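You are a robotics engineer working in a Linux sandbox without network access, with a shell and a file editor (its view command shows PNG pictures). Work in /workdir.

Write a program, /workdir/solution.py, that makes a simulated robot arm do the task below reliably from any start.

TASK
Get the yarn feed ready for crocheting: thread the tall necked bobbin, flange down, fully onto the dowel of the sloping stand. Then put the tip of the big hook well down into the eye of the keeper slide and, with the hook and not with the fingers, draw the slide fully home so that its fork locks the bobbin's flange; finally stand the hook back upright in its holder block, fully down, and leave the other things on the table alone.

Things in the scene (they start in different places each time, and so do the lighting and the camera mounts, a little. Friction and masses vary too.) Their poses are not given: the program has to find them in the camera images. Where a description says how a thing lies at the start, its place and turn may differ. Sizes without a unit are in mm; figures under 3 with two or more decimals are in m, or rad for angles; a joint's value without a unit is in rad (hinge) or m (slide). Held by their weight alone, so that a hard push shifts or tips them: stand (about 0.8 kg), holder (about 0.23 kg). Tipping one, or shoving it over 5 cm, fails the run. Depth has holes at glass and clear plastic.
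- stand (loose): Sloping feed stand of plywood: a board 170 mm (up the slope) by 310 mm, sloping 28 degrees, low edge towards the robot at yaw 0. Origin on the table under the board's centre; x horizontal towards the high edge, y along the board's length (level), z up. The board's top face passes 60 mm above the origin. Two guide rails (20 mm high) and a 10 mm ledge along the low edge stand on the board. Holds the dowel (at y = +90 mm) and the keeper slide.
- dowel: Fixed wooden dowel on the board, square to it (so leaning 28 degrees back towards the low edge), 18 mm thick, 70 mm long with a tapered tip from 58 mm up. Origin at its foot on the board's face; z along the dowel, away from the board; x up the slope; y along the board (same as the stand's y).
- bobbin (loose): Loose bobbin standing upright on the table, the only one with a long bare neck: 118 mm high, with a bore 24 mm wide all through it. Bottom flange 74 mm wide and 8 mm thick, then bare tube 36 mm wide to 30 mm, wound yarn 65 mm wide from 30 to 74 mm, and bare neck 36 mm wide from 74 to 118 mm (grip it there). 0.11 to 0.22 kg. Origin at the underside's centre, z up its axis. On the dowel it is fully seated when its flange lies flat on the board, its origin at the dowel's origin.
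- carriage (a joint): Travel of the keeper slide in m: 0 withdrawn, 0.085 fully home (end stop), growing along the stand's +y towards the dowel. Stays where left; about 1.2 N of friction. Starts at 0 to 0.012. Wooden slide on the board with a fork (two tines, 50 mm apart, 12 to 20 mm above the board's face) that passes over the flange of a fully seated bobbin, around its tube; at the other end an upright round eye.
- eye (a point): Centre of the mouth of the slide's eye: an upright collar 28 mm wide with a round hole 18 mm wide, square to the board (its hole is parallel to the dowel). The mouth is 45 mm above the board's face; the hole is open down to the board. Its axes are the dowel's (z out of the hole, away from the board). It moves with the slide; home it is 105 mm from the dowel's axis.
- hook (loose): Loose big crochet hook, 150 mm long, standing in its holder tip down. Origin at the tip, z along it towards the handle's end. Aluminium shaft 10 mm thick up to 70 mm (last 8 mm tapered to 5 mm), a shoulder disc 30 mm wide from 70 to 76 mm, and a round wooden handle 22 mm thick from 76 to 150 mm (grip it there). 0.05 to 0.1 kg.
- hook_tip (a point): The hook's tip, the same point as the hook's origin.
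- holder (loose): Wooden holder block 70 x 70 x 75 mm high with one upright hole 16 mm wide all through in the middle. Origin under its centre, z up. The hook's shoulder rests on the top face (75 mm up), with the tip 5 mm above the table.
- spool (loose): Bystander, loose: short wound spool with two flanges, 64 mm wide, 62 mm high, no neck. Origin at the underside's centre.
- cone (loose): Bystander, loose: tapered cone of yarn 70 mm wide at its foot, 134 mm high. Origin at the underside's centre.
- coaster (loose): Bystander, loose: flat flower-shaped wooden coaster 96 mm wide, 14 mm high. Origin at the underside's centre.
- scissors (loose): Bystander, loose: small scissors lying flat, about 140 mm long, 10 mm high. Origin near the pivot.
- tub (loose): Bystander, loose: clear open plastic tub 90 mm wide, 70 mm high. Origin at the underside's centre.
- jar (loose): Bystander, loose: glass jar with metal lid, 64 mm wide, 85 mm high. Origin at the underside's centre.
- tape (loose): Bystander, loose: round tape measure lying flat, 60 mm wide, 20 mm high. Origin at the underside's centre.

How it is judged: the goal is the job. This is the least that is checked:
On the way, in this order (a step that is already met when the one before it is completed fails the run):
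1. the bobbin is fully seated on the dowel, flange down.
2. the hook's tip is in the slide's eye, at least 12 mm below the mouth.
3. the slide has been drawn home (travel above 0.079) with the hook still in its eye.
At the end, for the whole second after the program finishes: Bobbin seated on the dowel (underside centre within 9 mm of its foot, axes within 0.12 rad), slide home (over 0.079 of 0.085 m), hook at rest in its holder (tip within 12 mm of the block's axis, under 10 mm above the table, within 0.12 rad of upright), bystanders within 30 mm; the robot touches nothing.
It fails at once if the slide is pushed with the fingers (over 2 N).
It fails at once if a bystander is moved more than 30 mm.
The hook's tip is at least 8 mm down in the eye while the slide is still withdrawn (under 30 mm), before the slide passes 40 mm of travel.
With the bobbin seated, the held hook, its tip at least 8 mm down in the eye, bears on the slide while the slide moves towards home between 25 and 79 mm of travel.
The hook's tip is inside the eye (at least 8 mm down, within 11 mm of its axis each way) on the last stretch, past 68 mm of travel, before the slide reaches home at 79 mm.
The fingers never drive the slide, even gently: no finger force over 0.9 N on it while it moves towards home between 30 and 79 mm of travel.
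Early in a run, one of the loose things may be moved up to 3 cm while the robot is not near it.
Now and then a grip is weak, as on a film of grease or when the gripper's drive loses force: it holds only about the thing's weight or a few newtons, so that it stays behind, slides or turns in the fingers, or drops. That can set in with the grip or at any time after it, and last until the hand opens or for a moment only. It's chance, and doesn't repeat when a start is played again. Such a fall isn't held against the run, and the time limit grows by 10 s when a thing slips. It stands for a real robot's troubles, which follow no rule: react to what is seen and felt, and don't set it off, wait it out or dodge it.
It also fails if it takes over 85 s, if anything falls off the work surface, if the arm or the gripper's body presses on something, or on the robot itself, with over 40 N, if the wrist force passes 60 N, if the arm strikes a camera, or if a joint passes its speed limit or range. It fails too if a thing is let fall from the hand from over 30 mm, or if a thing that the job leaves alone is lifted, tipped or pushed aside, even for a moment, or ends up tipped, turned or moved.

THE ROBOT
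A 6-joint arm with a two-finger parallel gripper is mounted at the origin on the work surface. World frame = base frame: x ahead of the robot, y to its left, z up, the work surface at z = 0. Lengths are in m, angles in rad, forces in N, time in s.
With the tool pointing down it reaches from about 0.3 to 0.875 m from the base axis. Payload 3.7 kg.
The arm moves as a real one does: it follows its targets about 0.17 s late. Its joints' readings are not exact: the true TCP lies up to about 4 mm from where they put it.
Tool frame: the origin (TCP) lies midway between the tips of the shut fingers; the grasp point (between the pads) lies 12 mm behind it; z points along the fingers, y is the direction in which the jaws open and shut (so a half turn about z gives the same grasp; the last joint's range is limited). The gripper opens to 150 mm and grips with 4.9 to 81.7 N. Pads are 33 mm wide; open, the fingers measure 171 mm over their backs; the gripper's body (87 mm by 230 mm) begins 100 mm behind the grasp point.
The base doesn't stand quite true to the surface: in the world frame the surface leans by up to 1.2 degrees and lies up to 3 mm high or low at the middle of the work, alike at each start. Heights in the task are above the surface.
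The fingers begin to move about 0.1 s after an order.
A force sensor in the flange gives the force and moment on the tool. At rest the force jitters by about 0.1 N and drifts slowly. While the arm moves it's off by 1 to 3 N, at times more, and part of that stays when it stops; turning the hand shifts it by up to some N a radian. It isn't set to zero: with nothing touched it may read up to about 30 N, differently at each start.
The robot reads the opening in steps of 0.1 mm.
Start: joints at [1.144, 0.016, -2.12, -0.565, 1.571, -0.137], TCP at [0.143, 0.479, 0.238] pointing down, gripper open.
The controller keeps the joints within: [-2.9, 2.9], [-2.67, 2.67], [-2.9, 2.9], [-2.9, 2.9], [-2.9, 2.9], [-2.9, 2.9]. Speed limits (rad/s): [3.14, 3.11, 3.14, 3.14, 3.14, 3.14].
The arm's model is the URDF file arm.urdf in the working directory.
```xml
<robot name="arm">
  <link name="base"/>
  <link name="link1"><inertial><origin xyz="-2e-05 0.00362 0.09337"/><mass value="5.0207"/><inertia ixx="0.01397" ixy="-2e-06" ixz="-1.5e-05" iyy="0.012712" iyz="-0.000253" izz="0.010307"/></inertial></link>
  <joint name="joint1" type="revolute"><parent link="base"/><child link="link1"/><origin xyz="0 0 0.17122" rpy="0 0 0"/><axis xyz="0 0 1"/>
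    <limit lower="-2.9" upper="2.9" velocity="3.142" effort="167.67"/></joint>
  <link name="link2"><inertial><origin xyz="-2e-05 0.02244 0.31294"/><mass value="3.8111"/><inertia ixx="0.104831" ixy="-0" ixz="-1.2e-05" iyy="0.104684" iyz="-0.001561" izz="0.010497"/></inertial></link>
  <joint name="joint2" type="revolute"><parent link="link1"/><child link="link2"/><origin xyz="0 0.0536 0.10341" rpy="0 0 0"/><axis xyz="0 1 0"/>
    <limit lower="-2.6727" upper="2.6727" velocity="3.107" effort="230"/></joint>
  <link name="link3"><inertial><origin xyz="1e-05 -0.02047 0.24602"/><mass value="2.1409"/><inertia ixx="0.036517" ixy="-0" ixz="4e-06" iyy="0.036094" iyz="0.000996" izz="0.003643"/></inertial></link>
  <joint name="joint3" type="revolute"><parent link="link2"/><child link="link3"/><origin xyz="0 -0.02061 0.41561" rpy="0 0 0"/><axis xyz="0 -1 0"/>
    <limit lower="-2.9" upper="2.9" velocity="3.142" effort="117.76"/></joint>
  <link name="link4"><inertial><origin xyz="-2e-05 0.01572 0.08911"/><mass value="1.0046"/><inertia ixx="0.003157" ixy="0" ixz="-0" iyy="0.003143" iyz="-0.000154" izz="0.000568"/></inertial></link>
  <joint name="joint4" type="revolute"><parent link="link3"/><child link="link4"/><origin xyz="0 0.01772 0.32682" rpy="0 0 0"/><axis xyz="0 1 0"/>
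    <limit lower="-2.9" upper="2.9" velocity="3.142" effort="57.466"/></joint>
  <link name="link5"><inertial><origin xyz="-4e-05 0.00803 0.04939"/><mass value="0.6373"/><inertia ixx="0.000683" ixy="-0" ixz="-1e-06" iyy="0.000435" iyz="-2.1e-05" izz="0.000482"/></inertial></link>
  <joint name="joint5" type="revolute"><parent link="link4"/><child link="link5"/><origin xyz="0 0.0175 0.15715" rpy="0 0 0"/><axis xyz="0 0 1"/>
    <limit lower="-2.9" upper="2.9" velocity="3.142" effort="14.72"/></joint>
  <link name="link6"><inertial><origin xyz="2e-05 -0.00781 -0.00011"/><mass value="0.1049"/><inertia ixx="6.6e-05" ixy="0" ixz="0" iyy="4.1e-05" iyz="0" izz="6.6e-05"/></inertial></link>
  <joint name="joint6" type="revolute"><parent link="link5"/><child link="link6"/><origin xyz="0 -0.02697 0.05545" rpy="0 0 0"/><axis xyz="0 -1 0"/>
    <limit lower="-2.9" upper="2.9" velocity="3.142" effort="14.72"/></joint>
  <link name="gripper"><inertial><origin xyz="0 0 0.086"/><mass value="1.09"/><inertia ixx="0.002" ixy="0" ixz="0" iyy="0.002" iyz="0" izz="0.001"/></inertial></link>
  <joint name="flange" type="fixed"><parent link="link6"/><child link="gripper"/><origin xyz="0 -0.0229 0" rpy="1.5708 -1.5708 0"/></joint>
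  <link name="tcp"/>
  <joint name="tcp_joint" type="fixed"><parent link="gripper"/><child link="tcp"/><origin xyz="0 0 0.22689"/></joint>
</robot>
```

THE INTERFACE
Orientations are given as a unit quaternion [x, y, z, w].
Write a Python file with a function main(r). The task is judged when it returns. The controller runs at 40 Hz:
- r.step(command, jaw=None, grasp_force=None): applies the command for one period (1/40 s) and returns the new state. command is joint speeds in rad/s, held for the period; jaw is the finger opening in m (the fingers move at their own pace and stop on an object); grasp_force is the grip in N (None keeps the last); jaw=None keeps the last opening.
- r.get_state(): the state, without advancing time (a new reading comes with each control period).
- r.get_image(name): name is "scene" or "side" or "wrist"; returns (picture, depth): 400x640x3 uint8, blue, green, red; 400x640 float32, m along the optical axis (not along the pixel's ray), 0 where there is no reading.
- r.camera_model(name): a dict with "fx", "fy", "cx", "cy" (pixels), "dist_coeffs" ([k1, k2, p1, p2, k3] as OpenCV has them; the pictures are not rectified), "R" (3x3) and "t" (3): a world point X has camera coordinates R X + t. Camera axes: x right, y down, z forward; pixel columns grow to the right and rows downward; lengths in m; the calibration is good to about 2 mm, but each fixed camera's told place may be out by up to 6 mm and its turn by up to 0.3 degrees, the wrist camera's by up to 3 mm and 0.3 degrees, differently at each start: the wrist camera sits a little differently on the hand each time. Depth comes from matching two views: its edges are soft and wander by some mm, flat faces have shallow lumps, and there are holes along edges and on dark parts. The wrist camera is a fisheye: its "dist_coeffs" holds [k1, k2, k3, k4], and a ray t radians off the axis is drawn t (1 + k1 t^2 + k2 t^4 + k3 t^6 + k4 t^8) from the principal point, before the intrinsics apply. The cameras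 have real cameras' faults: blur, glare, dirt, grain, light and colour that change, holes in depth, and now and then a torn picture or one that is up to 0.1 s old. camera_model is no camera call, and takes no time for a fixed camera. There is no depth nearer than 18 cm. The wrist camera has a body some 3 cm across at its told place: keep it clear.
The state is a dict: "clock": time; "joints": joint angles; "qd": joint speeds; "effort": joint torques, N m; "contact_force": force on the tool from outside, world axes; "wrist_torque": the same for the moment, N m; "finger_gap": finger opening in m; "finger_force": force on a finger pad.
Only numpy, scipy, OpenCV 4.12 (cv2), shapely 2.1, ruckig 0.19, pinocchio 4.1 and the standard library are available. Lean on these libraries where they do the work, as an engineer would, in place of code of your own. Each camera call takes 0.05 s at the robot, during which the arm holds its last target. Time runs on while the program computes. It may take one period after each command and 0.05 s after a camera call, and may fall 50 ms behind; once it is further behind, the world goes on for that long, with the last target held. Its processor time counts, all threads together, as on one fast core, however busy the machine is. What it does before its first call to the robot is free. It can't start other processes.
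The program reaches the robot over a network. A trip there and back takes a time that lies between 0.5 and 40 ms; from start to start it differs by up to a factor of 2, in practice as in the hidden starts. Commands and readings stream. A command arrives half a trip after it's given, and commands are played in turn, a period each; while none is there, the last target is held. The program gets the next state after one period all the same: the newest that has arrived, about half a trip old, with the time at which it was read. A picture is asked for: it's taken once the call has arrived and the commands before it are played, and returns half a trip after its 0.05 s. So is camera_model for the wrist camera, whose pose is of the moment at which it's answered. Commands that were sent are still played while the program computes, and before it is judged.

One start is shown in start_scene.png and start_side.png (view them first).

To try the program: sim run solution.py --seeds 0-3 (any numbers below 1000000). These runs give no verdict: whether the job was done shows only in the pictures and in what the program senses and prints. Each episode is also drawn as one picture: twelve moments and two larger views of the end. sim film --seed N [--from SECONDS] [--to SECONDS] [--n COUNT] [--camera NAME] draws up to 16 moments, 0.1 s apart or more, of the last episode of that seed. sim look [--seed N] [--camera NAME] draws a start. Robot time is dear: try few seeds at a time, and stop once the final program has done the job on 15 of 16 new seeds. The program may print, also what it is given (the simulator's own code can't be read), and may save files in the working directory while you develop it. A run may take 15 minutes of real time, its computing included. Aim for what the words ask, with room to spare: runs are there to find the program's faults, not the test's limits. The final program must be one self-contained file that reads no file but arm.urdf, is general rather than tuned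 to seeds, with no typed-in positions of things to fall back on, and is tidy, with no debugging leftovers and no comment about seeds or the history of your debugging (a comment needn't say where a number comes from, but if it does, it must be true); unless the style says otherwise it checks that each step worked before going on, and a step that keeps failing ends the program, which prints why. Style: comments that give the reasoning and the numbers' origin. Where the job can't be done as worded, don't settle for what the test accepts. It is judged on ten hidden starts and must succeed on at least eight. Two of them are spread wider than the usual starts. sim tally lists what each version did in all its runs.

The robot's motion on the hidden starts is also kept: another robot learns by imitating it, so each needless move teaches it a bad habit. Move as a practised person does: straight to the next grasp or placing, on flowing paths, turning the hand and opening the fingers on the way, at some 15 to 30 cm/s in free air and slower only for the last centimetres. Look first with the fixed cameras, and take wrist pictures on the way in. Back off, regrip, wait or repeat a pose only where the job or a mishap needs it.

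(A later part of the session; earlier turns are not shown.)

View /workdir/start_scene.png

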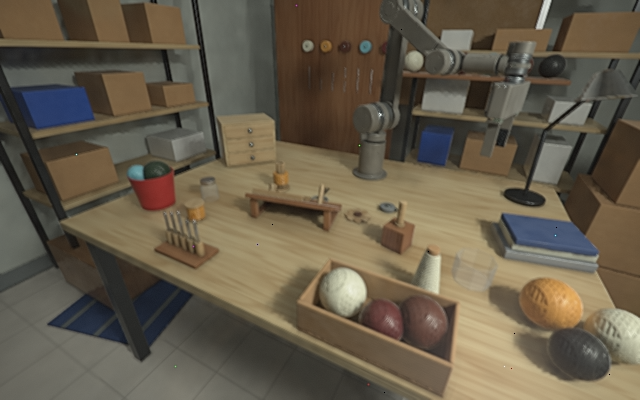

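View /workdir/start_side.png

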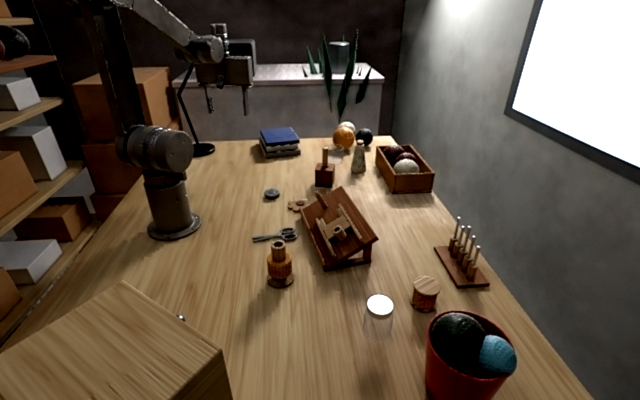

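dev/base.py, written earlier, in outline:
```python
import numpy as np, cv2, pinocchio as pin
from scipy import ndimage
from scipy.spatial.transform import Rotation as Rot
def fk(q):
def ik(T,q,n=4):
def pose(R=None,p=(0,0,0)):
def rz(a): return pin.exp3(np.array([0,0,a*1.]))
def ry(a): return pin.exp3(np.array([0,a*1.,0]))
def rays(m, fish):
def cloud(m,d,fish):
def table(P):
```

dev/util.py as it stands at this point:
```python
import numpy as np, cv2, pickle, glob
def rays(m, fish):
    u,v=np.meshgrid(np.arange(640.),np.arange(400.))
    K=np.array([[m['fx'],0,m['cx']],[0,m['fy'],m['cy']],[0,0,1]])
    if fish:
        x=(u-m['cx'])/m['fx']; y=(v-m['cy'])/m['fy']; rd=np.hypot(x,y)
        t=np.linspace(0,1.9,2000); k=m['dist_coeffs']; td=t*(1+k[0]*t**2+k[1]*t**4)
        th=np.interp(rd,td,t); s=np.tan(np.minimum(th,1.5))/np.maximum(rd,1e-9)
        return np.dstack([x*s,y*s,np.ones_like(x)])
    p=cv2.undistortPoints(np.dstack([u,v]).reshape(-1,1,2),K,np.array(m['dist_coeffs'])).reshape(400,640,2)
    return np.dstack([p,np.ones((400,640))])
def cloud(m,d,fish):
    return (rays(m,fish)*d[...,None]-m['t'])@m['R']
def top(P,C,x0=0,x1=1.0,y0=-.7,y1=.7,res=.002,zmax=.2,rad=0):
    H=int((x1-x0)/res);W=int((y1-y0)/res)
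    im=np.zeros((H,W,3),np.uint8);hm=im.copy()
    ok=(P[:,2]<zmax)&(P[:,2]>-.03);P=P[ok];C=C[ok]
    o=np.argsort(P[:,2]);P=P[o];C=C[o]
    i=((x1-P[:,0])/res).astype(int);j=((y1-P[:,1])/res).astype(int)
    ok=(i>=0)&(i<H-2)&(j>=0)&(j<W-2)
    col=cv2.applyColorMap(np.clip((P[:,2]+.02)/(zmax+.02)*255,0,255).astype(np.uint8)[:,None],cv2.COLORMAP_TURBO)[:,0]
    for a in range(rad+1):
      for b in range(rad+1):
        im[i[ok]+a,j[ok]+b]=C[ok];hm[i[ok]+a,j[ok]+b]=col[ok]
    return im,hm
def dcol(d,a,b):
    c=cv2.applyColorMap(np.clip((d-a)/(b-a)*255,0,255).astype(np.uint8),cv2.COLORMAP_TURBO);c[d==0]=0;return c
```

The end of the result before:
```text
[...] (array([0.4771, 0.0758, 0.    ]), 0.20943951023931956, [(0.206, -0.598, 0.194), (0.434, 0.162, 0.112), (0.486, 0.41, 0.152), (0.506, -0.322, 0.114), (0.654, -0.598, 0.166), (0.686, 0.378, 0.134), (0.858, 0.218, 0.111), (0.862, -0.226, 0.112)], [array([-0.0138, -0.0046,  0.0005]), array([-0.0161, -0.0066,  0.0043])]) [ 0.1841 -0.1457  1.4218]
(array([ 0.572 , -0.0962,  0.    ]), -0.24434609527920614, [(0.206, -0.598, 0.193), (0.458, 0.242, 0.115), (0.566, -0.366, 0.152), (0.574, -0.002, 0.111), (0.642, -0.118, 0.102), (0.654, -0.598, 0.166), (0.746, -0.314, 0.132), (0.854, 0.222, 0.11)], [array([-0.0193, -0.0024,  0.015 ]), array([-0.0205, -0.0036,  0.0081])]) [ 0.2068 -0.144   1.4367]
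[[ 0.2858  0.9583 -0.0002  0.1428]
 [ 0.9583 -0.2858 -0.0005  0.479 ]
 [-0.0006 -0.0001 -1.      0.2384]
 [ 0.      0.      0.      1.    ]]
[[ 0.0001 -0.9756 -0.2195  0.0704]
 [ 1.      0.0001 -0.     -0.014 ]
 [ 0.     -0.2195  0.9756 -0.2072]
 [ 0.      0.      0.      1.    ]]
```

```bash
cd /workdir; (sed '/^if __name__/,$d' dev/base.py; cat <<'E'
import pickle,time
FLIP=np.diag([1.,-1,-1])
def main(r):
    d={n:dict(model=r.camera_model(n), ims=[r.get_image(n)]) for n in("scene","side")}
    st,a,peaks,cs=coarse(d); print(st,a,peaks)
    c=np.mean(cs,0); zt=lambda p: p[0]*c[0]+p[1]*c[1]+c[2]
    pk=[p for p in peaks if abs(p[1])<.5 and p[0]<.7 and np.hypot(*(p[:2]-st[:2]))>.18]
    bob=min(pk,key=lambda p:abs(p[2]-.116)); hol=min(pk,key=lambda p:abs(p[2]-.153))
    S=dict(q=r.get_state()['joints'].copy()); log=[]; pics=[]
    def step(q,**k):
        s=r.step((q-S['q'])/DT,**k); S['q']=q; log.append((q,s))
    def move(T,v=.3,**k):
        A=fk(S['q']); w=pin.log3(T[:3,:3]@A[:3,:3].T); dp=T[:3,3]-A[:3,3]
        n=int(max(.5,1.875*np.linalg.norm(dp)/v,1.875*np.linalg.norm(w)/1.5)/DT)
        for i in range(1,n+1):
            u=i/n;s=u**3*(10-15*u+6*u*u); step(ik(pose(pin.exp3(w*s)@A[:3,:3],A[:3,3]+s*dp),S['q']),**k)
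    def wait(t,**k):
        for _ in range(int(t/DT)): step(S['q'],**k)
    def pic(name,n=2):
        wait(.45)
        for _ in range(n):
            im=r.get_image('wrist'); pics.append((name,im,r.camera_model('wrist'),r.get_state()))
    R0=rz(a)@FLIP; Rs=rz(a)@ry(-SLOPE); O=np.array([*st[:2],zt(st)+.06])
    P=lambda p,z:[p[0],p[1],zt(p)+z]
    move(pose(R0,P(hol,.2)),jaw=.06); pic('hol')
    move(pose(R0,P(hol,.17))); pic('hol2')
    move(pose(R0,P(hol,.112)),v=.15); pic('hol3',1); wait(.7,jaw=0,grasp_force=40); pic('hookheld0',1)
    move(pose(R0,P(hol,.22)),v=.15); pic('hookheld')
    move(pose(R0,P(hol,.113)),v=.1); wait(.6,jaw=.06); move(pose(R0,P(hol,.22)))
    move(pose(Rs@FLIP,O+Rs@[-.02,-.09,.19])); pic('eye19')
    move(pose(Rs@FLIP,O+Rs@[-.02,-.09,.1])); pic('eye10')
    move(pose(Rs@FLIP,O+Rs@[-.02,.09,.1])); pic('dow10')
    move(pose(Rs@FLIP,O+Rs@[-.02,.09,.19])); pic('dow19')
    move(pose(R0,P(bob,.2)),jaw=.07); pic('bob')
    move(pose(R0,P(bob,.14))); pic('bob2')
    move(pose(R0,P(bob,.085)),v=.15); pic('bob3',1); wait(.7,jaw=0,grasp_force=40); pic('bobheld0',1)
    move(pose(R0,P(bob,.25))); pic('bobheld',1)
    move(pose(Rs@FLIP,O+Rs@[-.05,.09,.2])); pic('bobdow5')
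    move(pose(Rs@FLIP,O+Rs@[0,.09,.19])); pic('bobdow0')
    pickle.dump(dict(fixed=d,st=st,a=a,c=c,bob=bob,hol=hol,log=log,pics=pics),open('data/p1_%d.pkl'%(time.time()%100000),'wb'))
E
) > dev/probe1.py; time sim run dev/probe1.py --seeds 1; ls data pics
```

```text
seed 1: stopped at 16.47 s: the arm or the gripper's body pressed on something with over 40 N (16.47 s, 0.09 s of it while the program computed)
  peaks (forces smoothed over 0.04 s; joint_speed as a share of its limit): {'wrist_N': 5.88, 'joint_speed': 0.88}
  printed:
    [0.47706406 0.07584458 0.        ] 0.20943951023931956 [(np.float64(0.206), np.float64(-0.598), np.float64(0.192)), (np.float64(0.434), np.float64(0.162), np.float64(0.112)), (np.float64(0.486), np.float64(0.41), np.float64(0.152)), (np.float64(0.51), np.float64(-0.318), np.float64(0.114)), (np.float64(0.658), np.float64(-0.598), np.float64(0.165)), (np.float64(0.686), np.float64(0.378), np.float64(0.134)), (np.float64(0.858), np.float64(0.222), np.float64(0.111)), (np.float64(0.862), np.float64(-0.226), np.float64(0.111))]
seed 1 drawn, picture: /workdir/pics/film_5_1.png
1 run
data:
p0_0_26567.pkl
p0_1_26662.pkl
p0_2_27359.pkl
p0_3_27444.pkl

pics:
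a.png
b.png
film_5_1.png
look_1.png
look_2.png
look_3.png
look_4.png

real	0m18.346s
user	0m0.032s
sys	0m0.000s
```

View /workdir/pics/film_5_1.png

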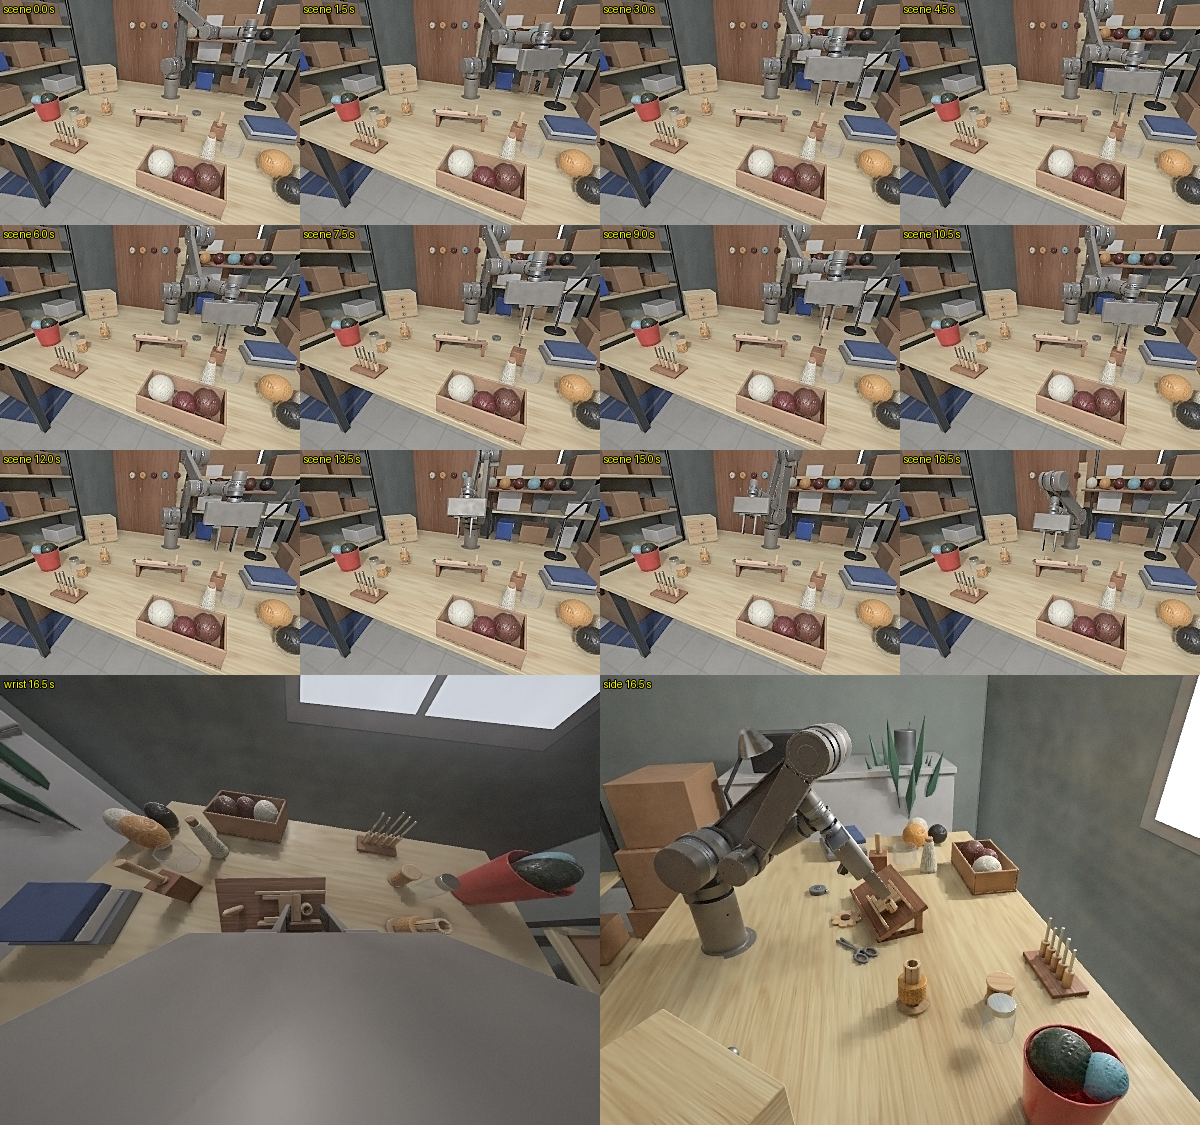

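```bash
cd /workdir; cat > dev/k1.py <<'E'
import sys; sys.path.insert(0,'dev')
from base import *
np.set_printoptions(precision=3,suppress=True)
FLIP=np.diag([1.,-1,-1])
q0=np.array([1.144, 0.016, -2.12, -0.565, 1.571, -0.137])
def go(T,q=q0):
    A=fk(q);w=pin.log3(T[:3,:3]@A[:3,:3].T)
    for s in np.linspace(0,1,30): q=ik(pose(pin.exp3(w*s)@A[:3,:3],A[:3,3]*(1-s)+s*T[:3,3]),q)
    fk(q);return q,np.array(D.oMi[4].translation),np.linalg.norm(D.oMi[4].translation-D.oMi[2].translation).round(3)
Rs=rz(.209)@ry(-SLOPE);O=np.array([.477,.076,.055])
for z in(.19,.16,.13,.1): print(z,go(pose(Rs@FLIP,O+Rs@[-.02,-.09,z])))
for x in (.40,.44,.48):
  for t in(0,8,14):
    Rs=ry(-SLOPE);print(x,t,go(pose(ry(-np.radians(t))@FLIP,np.array([x,0,.06])+Rs@[0,0,.125])),go(pose(ry(-np.radians(t))@FLIP,np.array([x,0,.06])+Rs@[0,0,.09]))[2])
for r in(.6,.68,.75):
  for b in (20,28):
    for yaw in(0,.7): print(r,b,yaw,go(pose(rz(yaw)@ry(np.radians(b))@FLIP,[r*np.cos(.7),r*np.sin(.7),.27])))
E
python3 dev/k1.py; sim film --seed 1 --from 14 --to 16.5 --n 6 --camera side
```

```text
0.19 (array([-0.482, -0.077, -2.915, -1.656,  1.875, -0.631]), array([0.082, 0.015, 0.377]), np.float64(0.122))
0.16 (array([-0.449,  0.285, -2.971, -2.083,  1.862, -0.599]), array([0.094, 0.011, 0.349]), np.float64(0.109))
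0.13 (array([-0.419,  0.63 , -2.993, -2.459,  1.85 , -0.57 ]), array([0.106, 0.008, 0.321]), np.float64(0.104))
0.1 (array([-0.392,  0.864, -2.969, -2.676,  1.839, -0.544]), array([0.119, 0.006, 0.293]), np.float64(0.109))
0.4 0 (array([-0.201, -0.275, -2.616, -0.77 ,  1.571, -0.201]), array([0.13 , 0.025, 0.447]), np.float64(0.211)) 0.198
0.4 8 (array([-0.227, -0.283, -2.764, -1.046,  1.602, -0.225]), array([0.094, 0.03 , 0.416]), np.float64(0.164)) 0.15
0.4 14 (array([-0.251, -0.214, -2.888, -1.341,  1.631, -0.244]), array([0.07 , 0.034, 0.389]), np.float64(0.129)) 0.113
0.44 0 (array([-0.18 , -0.147, -2.536, -0.819,  1.571, -0.18 ]), array([0.169, 0.021, 0.447]), np.float64(0.237)) 0.228
0.44 8 (array([-0.2  , -0.139, -2.687, -1.113,  1.598, -0.198]), array([0.133, 0.025, 0.415]), np.float64(0.189)) 0.18
0.44 14 (array([-0.219, -0.067, -2.806, -1.407,  1.623, -0.212]), array([0.109, 0.028, 0.389]), np.float64(0.152)) 0.144
0.48 0 (array([-0.163, -0.038, -2.446, -0.838,  1.571, -0.163]), array([0.209, 0.017, 0.447]), np.float64(0.267)) 0.261
0.48 8 (array([-0.179, -0.026, -2.596, -1.136,  1.596, -0.177]), array([0.172, 0.02 , 0.415]), np.float64(0.218)) 0.213
0.48 14 (array([-0.194,  0.037, -2.709, -1.415,  1.617, -0.188]), array([0.148, 0.023, 0.388]), np.float64(0.181)) 0.178
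0.6 20 0 (array([ 0.508,  0.368, -1.413,  0.098,  1.738,  0.482]), array([0.385, 0.273, 0.594]), np.float64(0.568))
0.6 20 0.7 (array([ 0.602,  0.418, -1.312,  0.188,  1.537, -0.092]), array([0.376, 0.32 , 0.602]), np.float64(0.591))
0.6 28 0 (array([ 0.484,  0.46 , -1.24 ,  0.311,  1.791,  0.434]), array([0.427, 0.282, 0.605]), np.float64(0.607))
0.6 28 0.7 (array([ 0.606,  0.537, -1.089,  0.432,  1.527, -0.083]), array([0.414, 0.349, 0.614]), np.float64(0.637))
0.68 20 0 (array([ 0.529,  0.568, -1.098,  0.209,  1.744,  0.502]), array([0.448, 0.321, 0.594]), np.float64(0.635))
0.68 20 0.7 (array([ 0.612,  0.631, -0.964,  0.324,  1.541, -0.083]), array([0.439, 0.37 , 0.603]), np.float64(0.659))
0.68 28 0 (array([ 0.506,  0.68 , -0.872,  0.454,  1.8  ,  0.455]), array([0.49 , 0.329, 0.604]), np.float64(0.674))
0.68 28 0.7 (array([ 0.616,  0.792, -0.633,  0.633,  1.531, -0.074]), array([0.476, 0.399, 0.614]), np.float64(0.706))
0.75 20 0 (array([ 0.543,  0.782, -0.716,  0.375,  1.749,  0.516]), array([0.504, 0.363, 0.593]), np.float64(0.696))
0.75 20 0.7 (array([ 0.619,  0.885, -0.486,  0.548,  1.543, -0.076]), array([0.493, 0.414, 0.603]), np.float64(0.721))
0.75 28 0 (array([ 0.522,  0.984, -0.28 ,  0.739,  1.807,  0.47 ]), array([0.545, 0.372, 0.603]), np.float64(0.735))
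0.75 28 0.7 (array([ 0.622,  1.257,  0.329,  1.13 ,  1.534, -0.069]), array([0.504, 0.424, 0.599]), np.float64(0.733))
picture: /workdir/pics/part_0_1.png
```

```bash
cd /workdir; python3 - <<'E'
s=open('dev/probe1.py').read()
i=s.index("    R0=rz(a)@FLIP")
s=s[:i]+'''    TB=ry(np.radians(22))@FLIP
    R0=rz(a)@TB; Rs=rz(a)@ry(-SLOPE); O=np.array([*st[:2],zt(st)+.06])
    P=lambda p,z,b=0:np.array([p[0],p[1],zt(p)+z])+R0[:,2]*(.012-b)
    G=lambda x,y,z: pose(Rs@TB,O+Rs@([x,y,z]+TB[:,2]*.012))
    def save(): pickle.dump(dict(fixed=d,st=st,a=a,c=c,bob=bob,hol=hol,log=log,pics=pics),open(fn,'wb'))
    fn='data/p1_%d.pkl'%(time.time()%100000)
    move(pose(R0,P(hol,.125,.09)),jaw=.06); pic('hol')
    move(pose(R0,P(hol,.125,.05))); pic('hol2')
    move(pose(R0,P(hol,.125)),v=.15); pic('hol3',1); wait(.7,jaw=0,grasp_force=40); pic('hookheld0',1)
    move(pose(R0,P(hol,.23)),v=.15); pic('hookheld')
    move(G(0,-.1,.21)); pic('hookeye21')
    move(G(0,-.1,.185)); pic('hookeye18')
    move(pose(R0,P(hol,.23))); pic('hookhol')
    move(pose(R0,P(hol,.126)),v=.1); wait(.6,jaw=.06); move(pose(R0,P(hol,.22)))
    move(G(0,0,.12)); pic('mid12')
    move(G(0,-.1,.1)); pic('eye10')
    move(pose(R0,P(bob,.099,.1)),jaw=.07); pic('bob')
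    move(pose(R0,P(bob,.099,.05))); pic('bob2')
    move(pose(R0,P(bob,.099)),v=.15); pic('bob3',1); wait(.7,jaw=0,grasp_force=40); pic('bobheld0',1)
    move(pose(R0,P(bob,.25))); pic('bobheld',1)
    move(G(0,.09,.22)); pic('bobdow22')
    move(G(0,.09,.185)); pic('bobdow18')
    save()
'''
open('dev/probe1.py','w').write(s)
E
time sim run dev/probe1.py --seeds 1; ls data pics
```

```text
seed 1: ran (36.39 s, 0.2 s of it while the program computed)
  peaks (forces smoothed over 0.04 s; joint_speed as a share of its limit): {'wrist_N': 3.48, 'joint_speed': 0.33}
  printed:
    [0.47706406 0.07584458 0.        ] 0.20943951023931956 [(np.float64(0.206), np.float64(-0.598), np.float64(0.192)), (np.float64(0.434), np.float64(0.162), np.float64(0.112)), (np.float64(0.486), np.float64(0.41), np.float64(0.152)), (np.float64(0.51), np.float64(-0.318), np.float64(0.114)), (np.float64(0.658), np.float64(-0.598), np.float64(0.165)), (np.float64(0.686), np.float64(0.378), np.float64(0.134)), (np.float64(0.858), np.float64(0.222), np.float64(0.111)), (np.float64(0.862), np.float64(-0.226), np.float64(0.111))]
seed 1 drawn, picture: /workdir/pics/film_6_1.png
1 run
data:
p0_0_26567.pkl
p0_1_26662.pkl
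p0_2_27359.pkl
p0_3_27444.pkl
p1_13859.pkl

pics:
a.png
b.png
film_5_1.png
film_6_1.png
look_1.png
look_2.png
look_3.png
look_4.png
part_0_1.png

real	0m40.734s
user	0m0.028s
sys	0m0.004s
```

```bash
cd /workdir; cat > dev/v2.py <<'E'
import sys; sys.path.insert(0,'dev')
from util import *
d=pickle.load(open(sys.argv[1],'rb'))
names=sys.argv[2].split(',')
out=[]
for nm in names:
    n,(im,dp),m,s=[p for p in d['pics'] if p[0]==nm][0]
    sl=np.s_[110:260,220:420]
    a=cv2.resize(im[sl],None,fx=4,fy=4,interpolation=cv2.INTER_CUBIC);b=cv2.resize(dcol(dp,.17,.42)[sl],None,fx=4,fy=4,interpolation=cv2.INTER_NEAREST)
    cv2.putText(a,nm,(5,25),0,1,(255,255,255),2)
    out.append(np.hstack([a,b]))
cv2.imwrite(sys.argv[3],np.vstack(out))
E
python3 dev/v2.py data/p1_13859.pkl hol,hookheld,hookeye18 pics/a.png;python3 dev/v2.py data/p1_13859.pkl bob,bobheld,bobdow18 pics/b.png; python3 dev/v2.py data/p1_13859.pkl mid12,eye10,hookhol pics/c.png
```

View /workdir/pics/a.png

View /workdir/pics/b.png

View /workdir/pics/c.png

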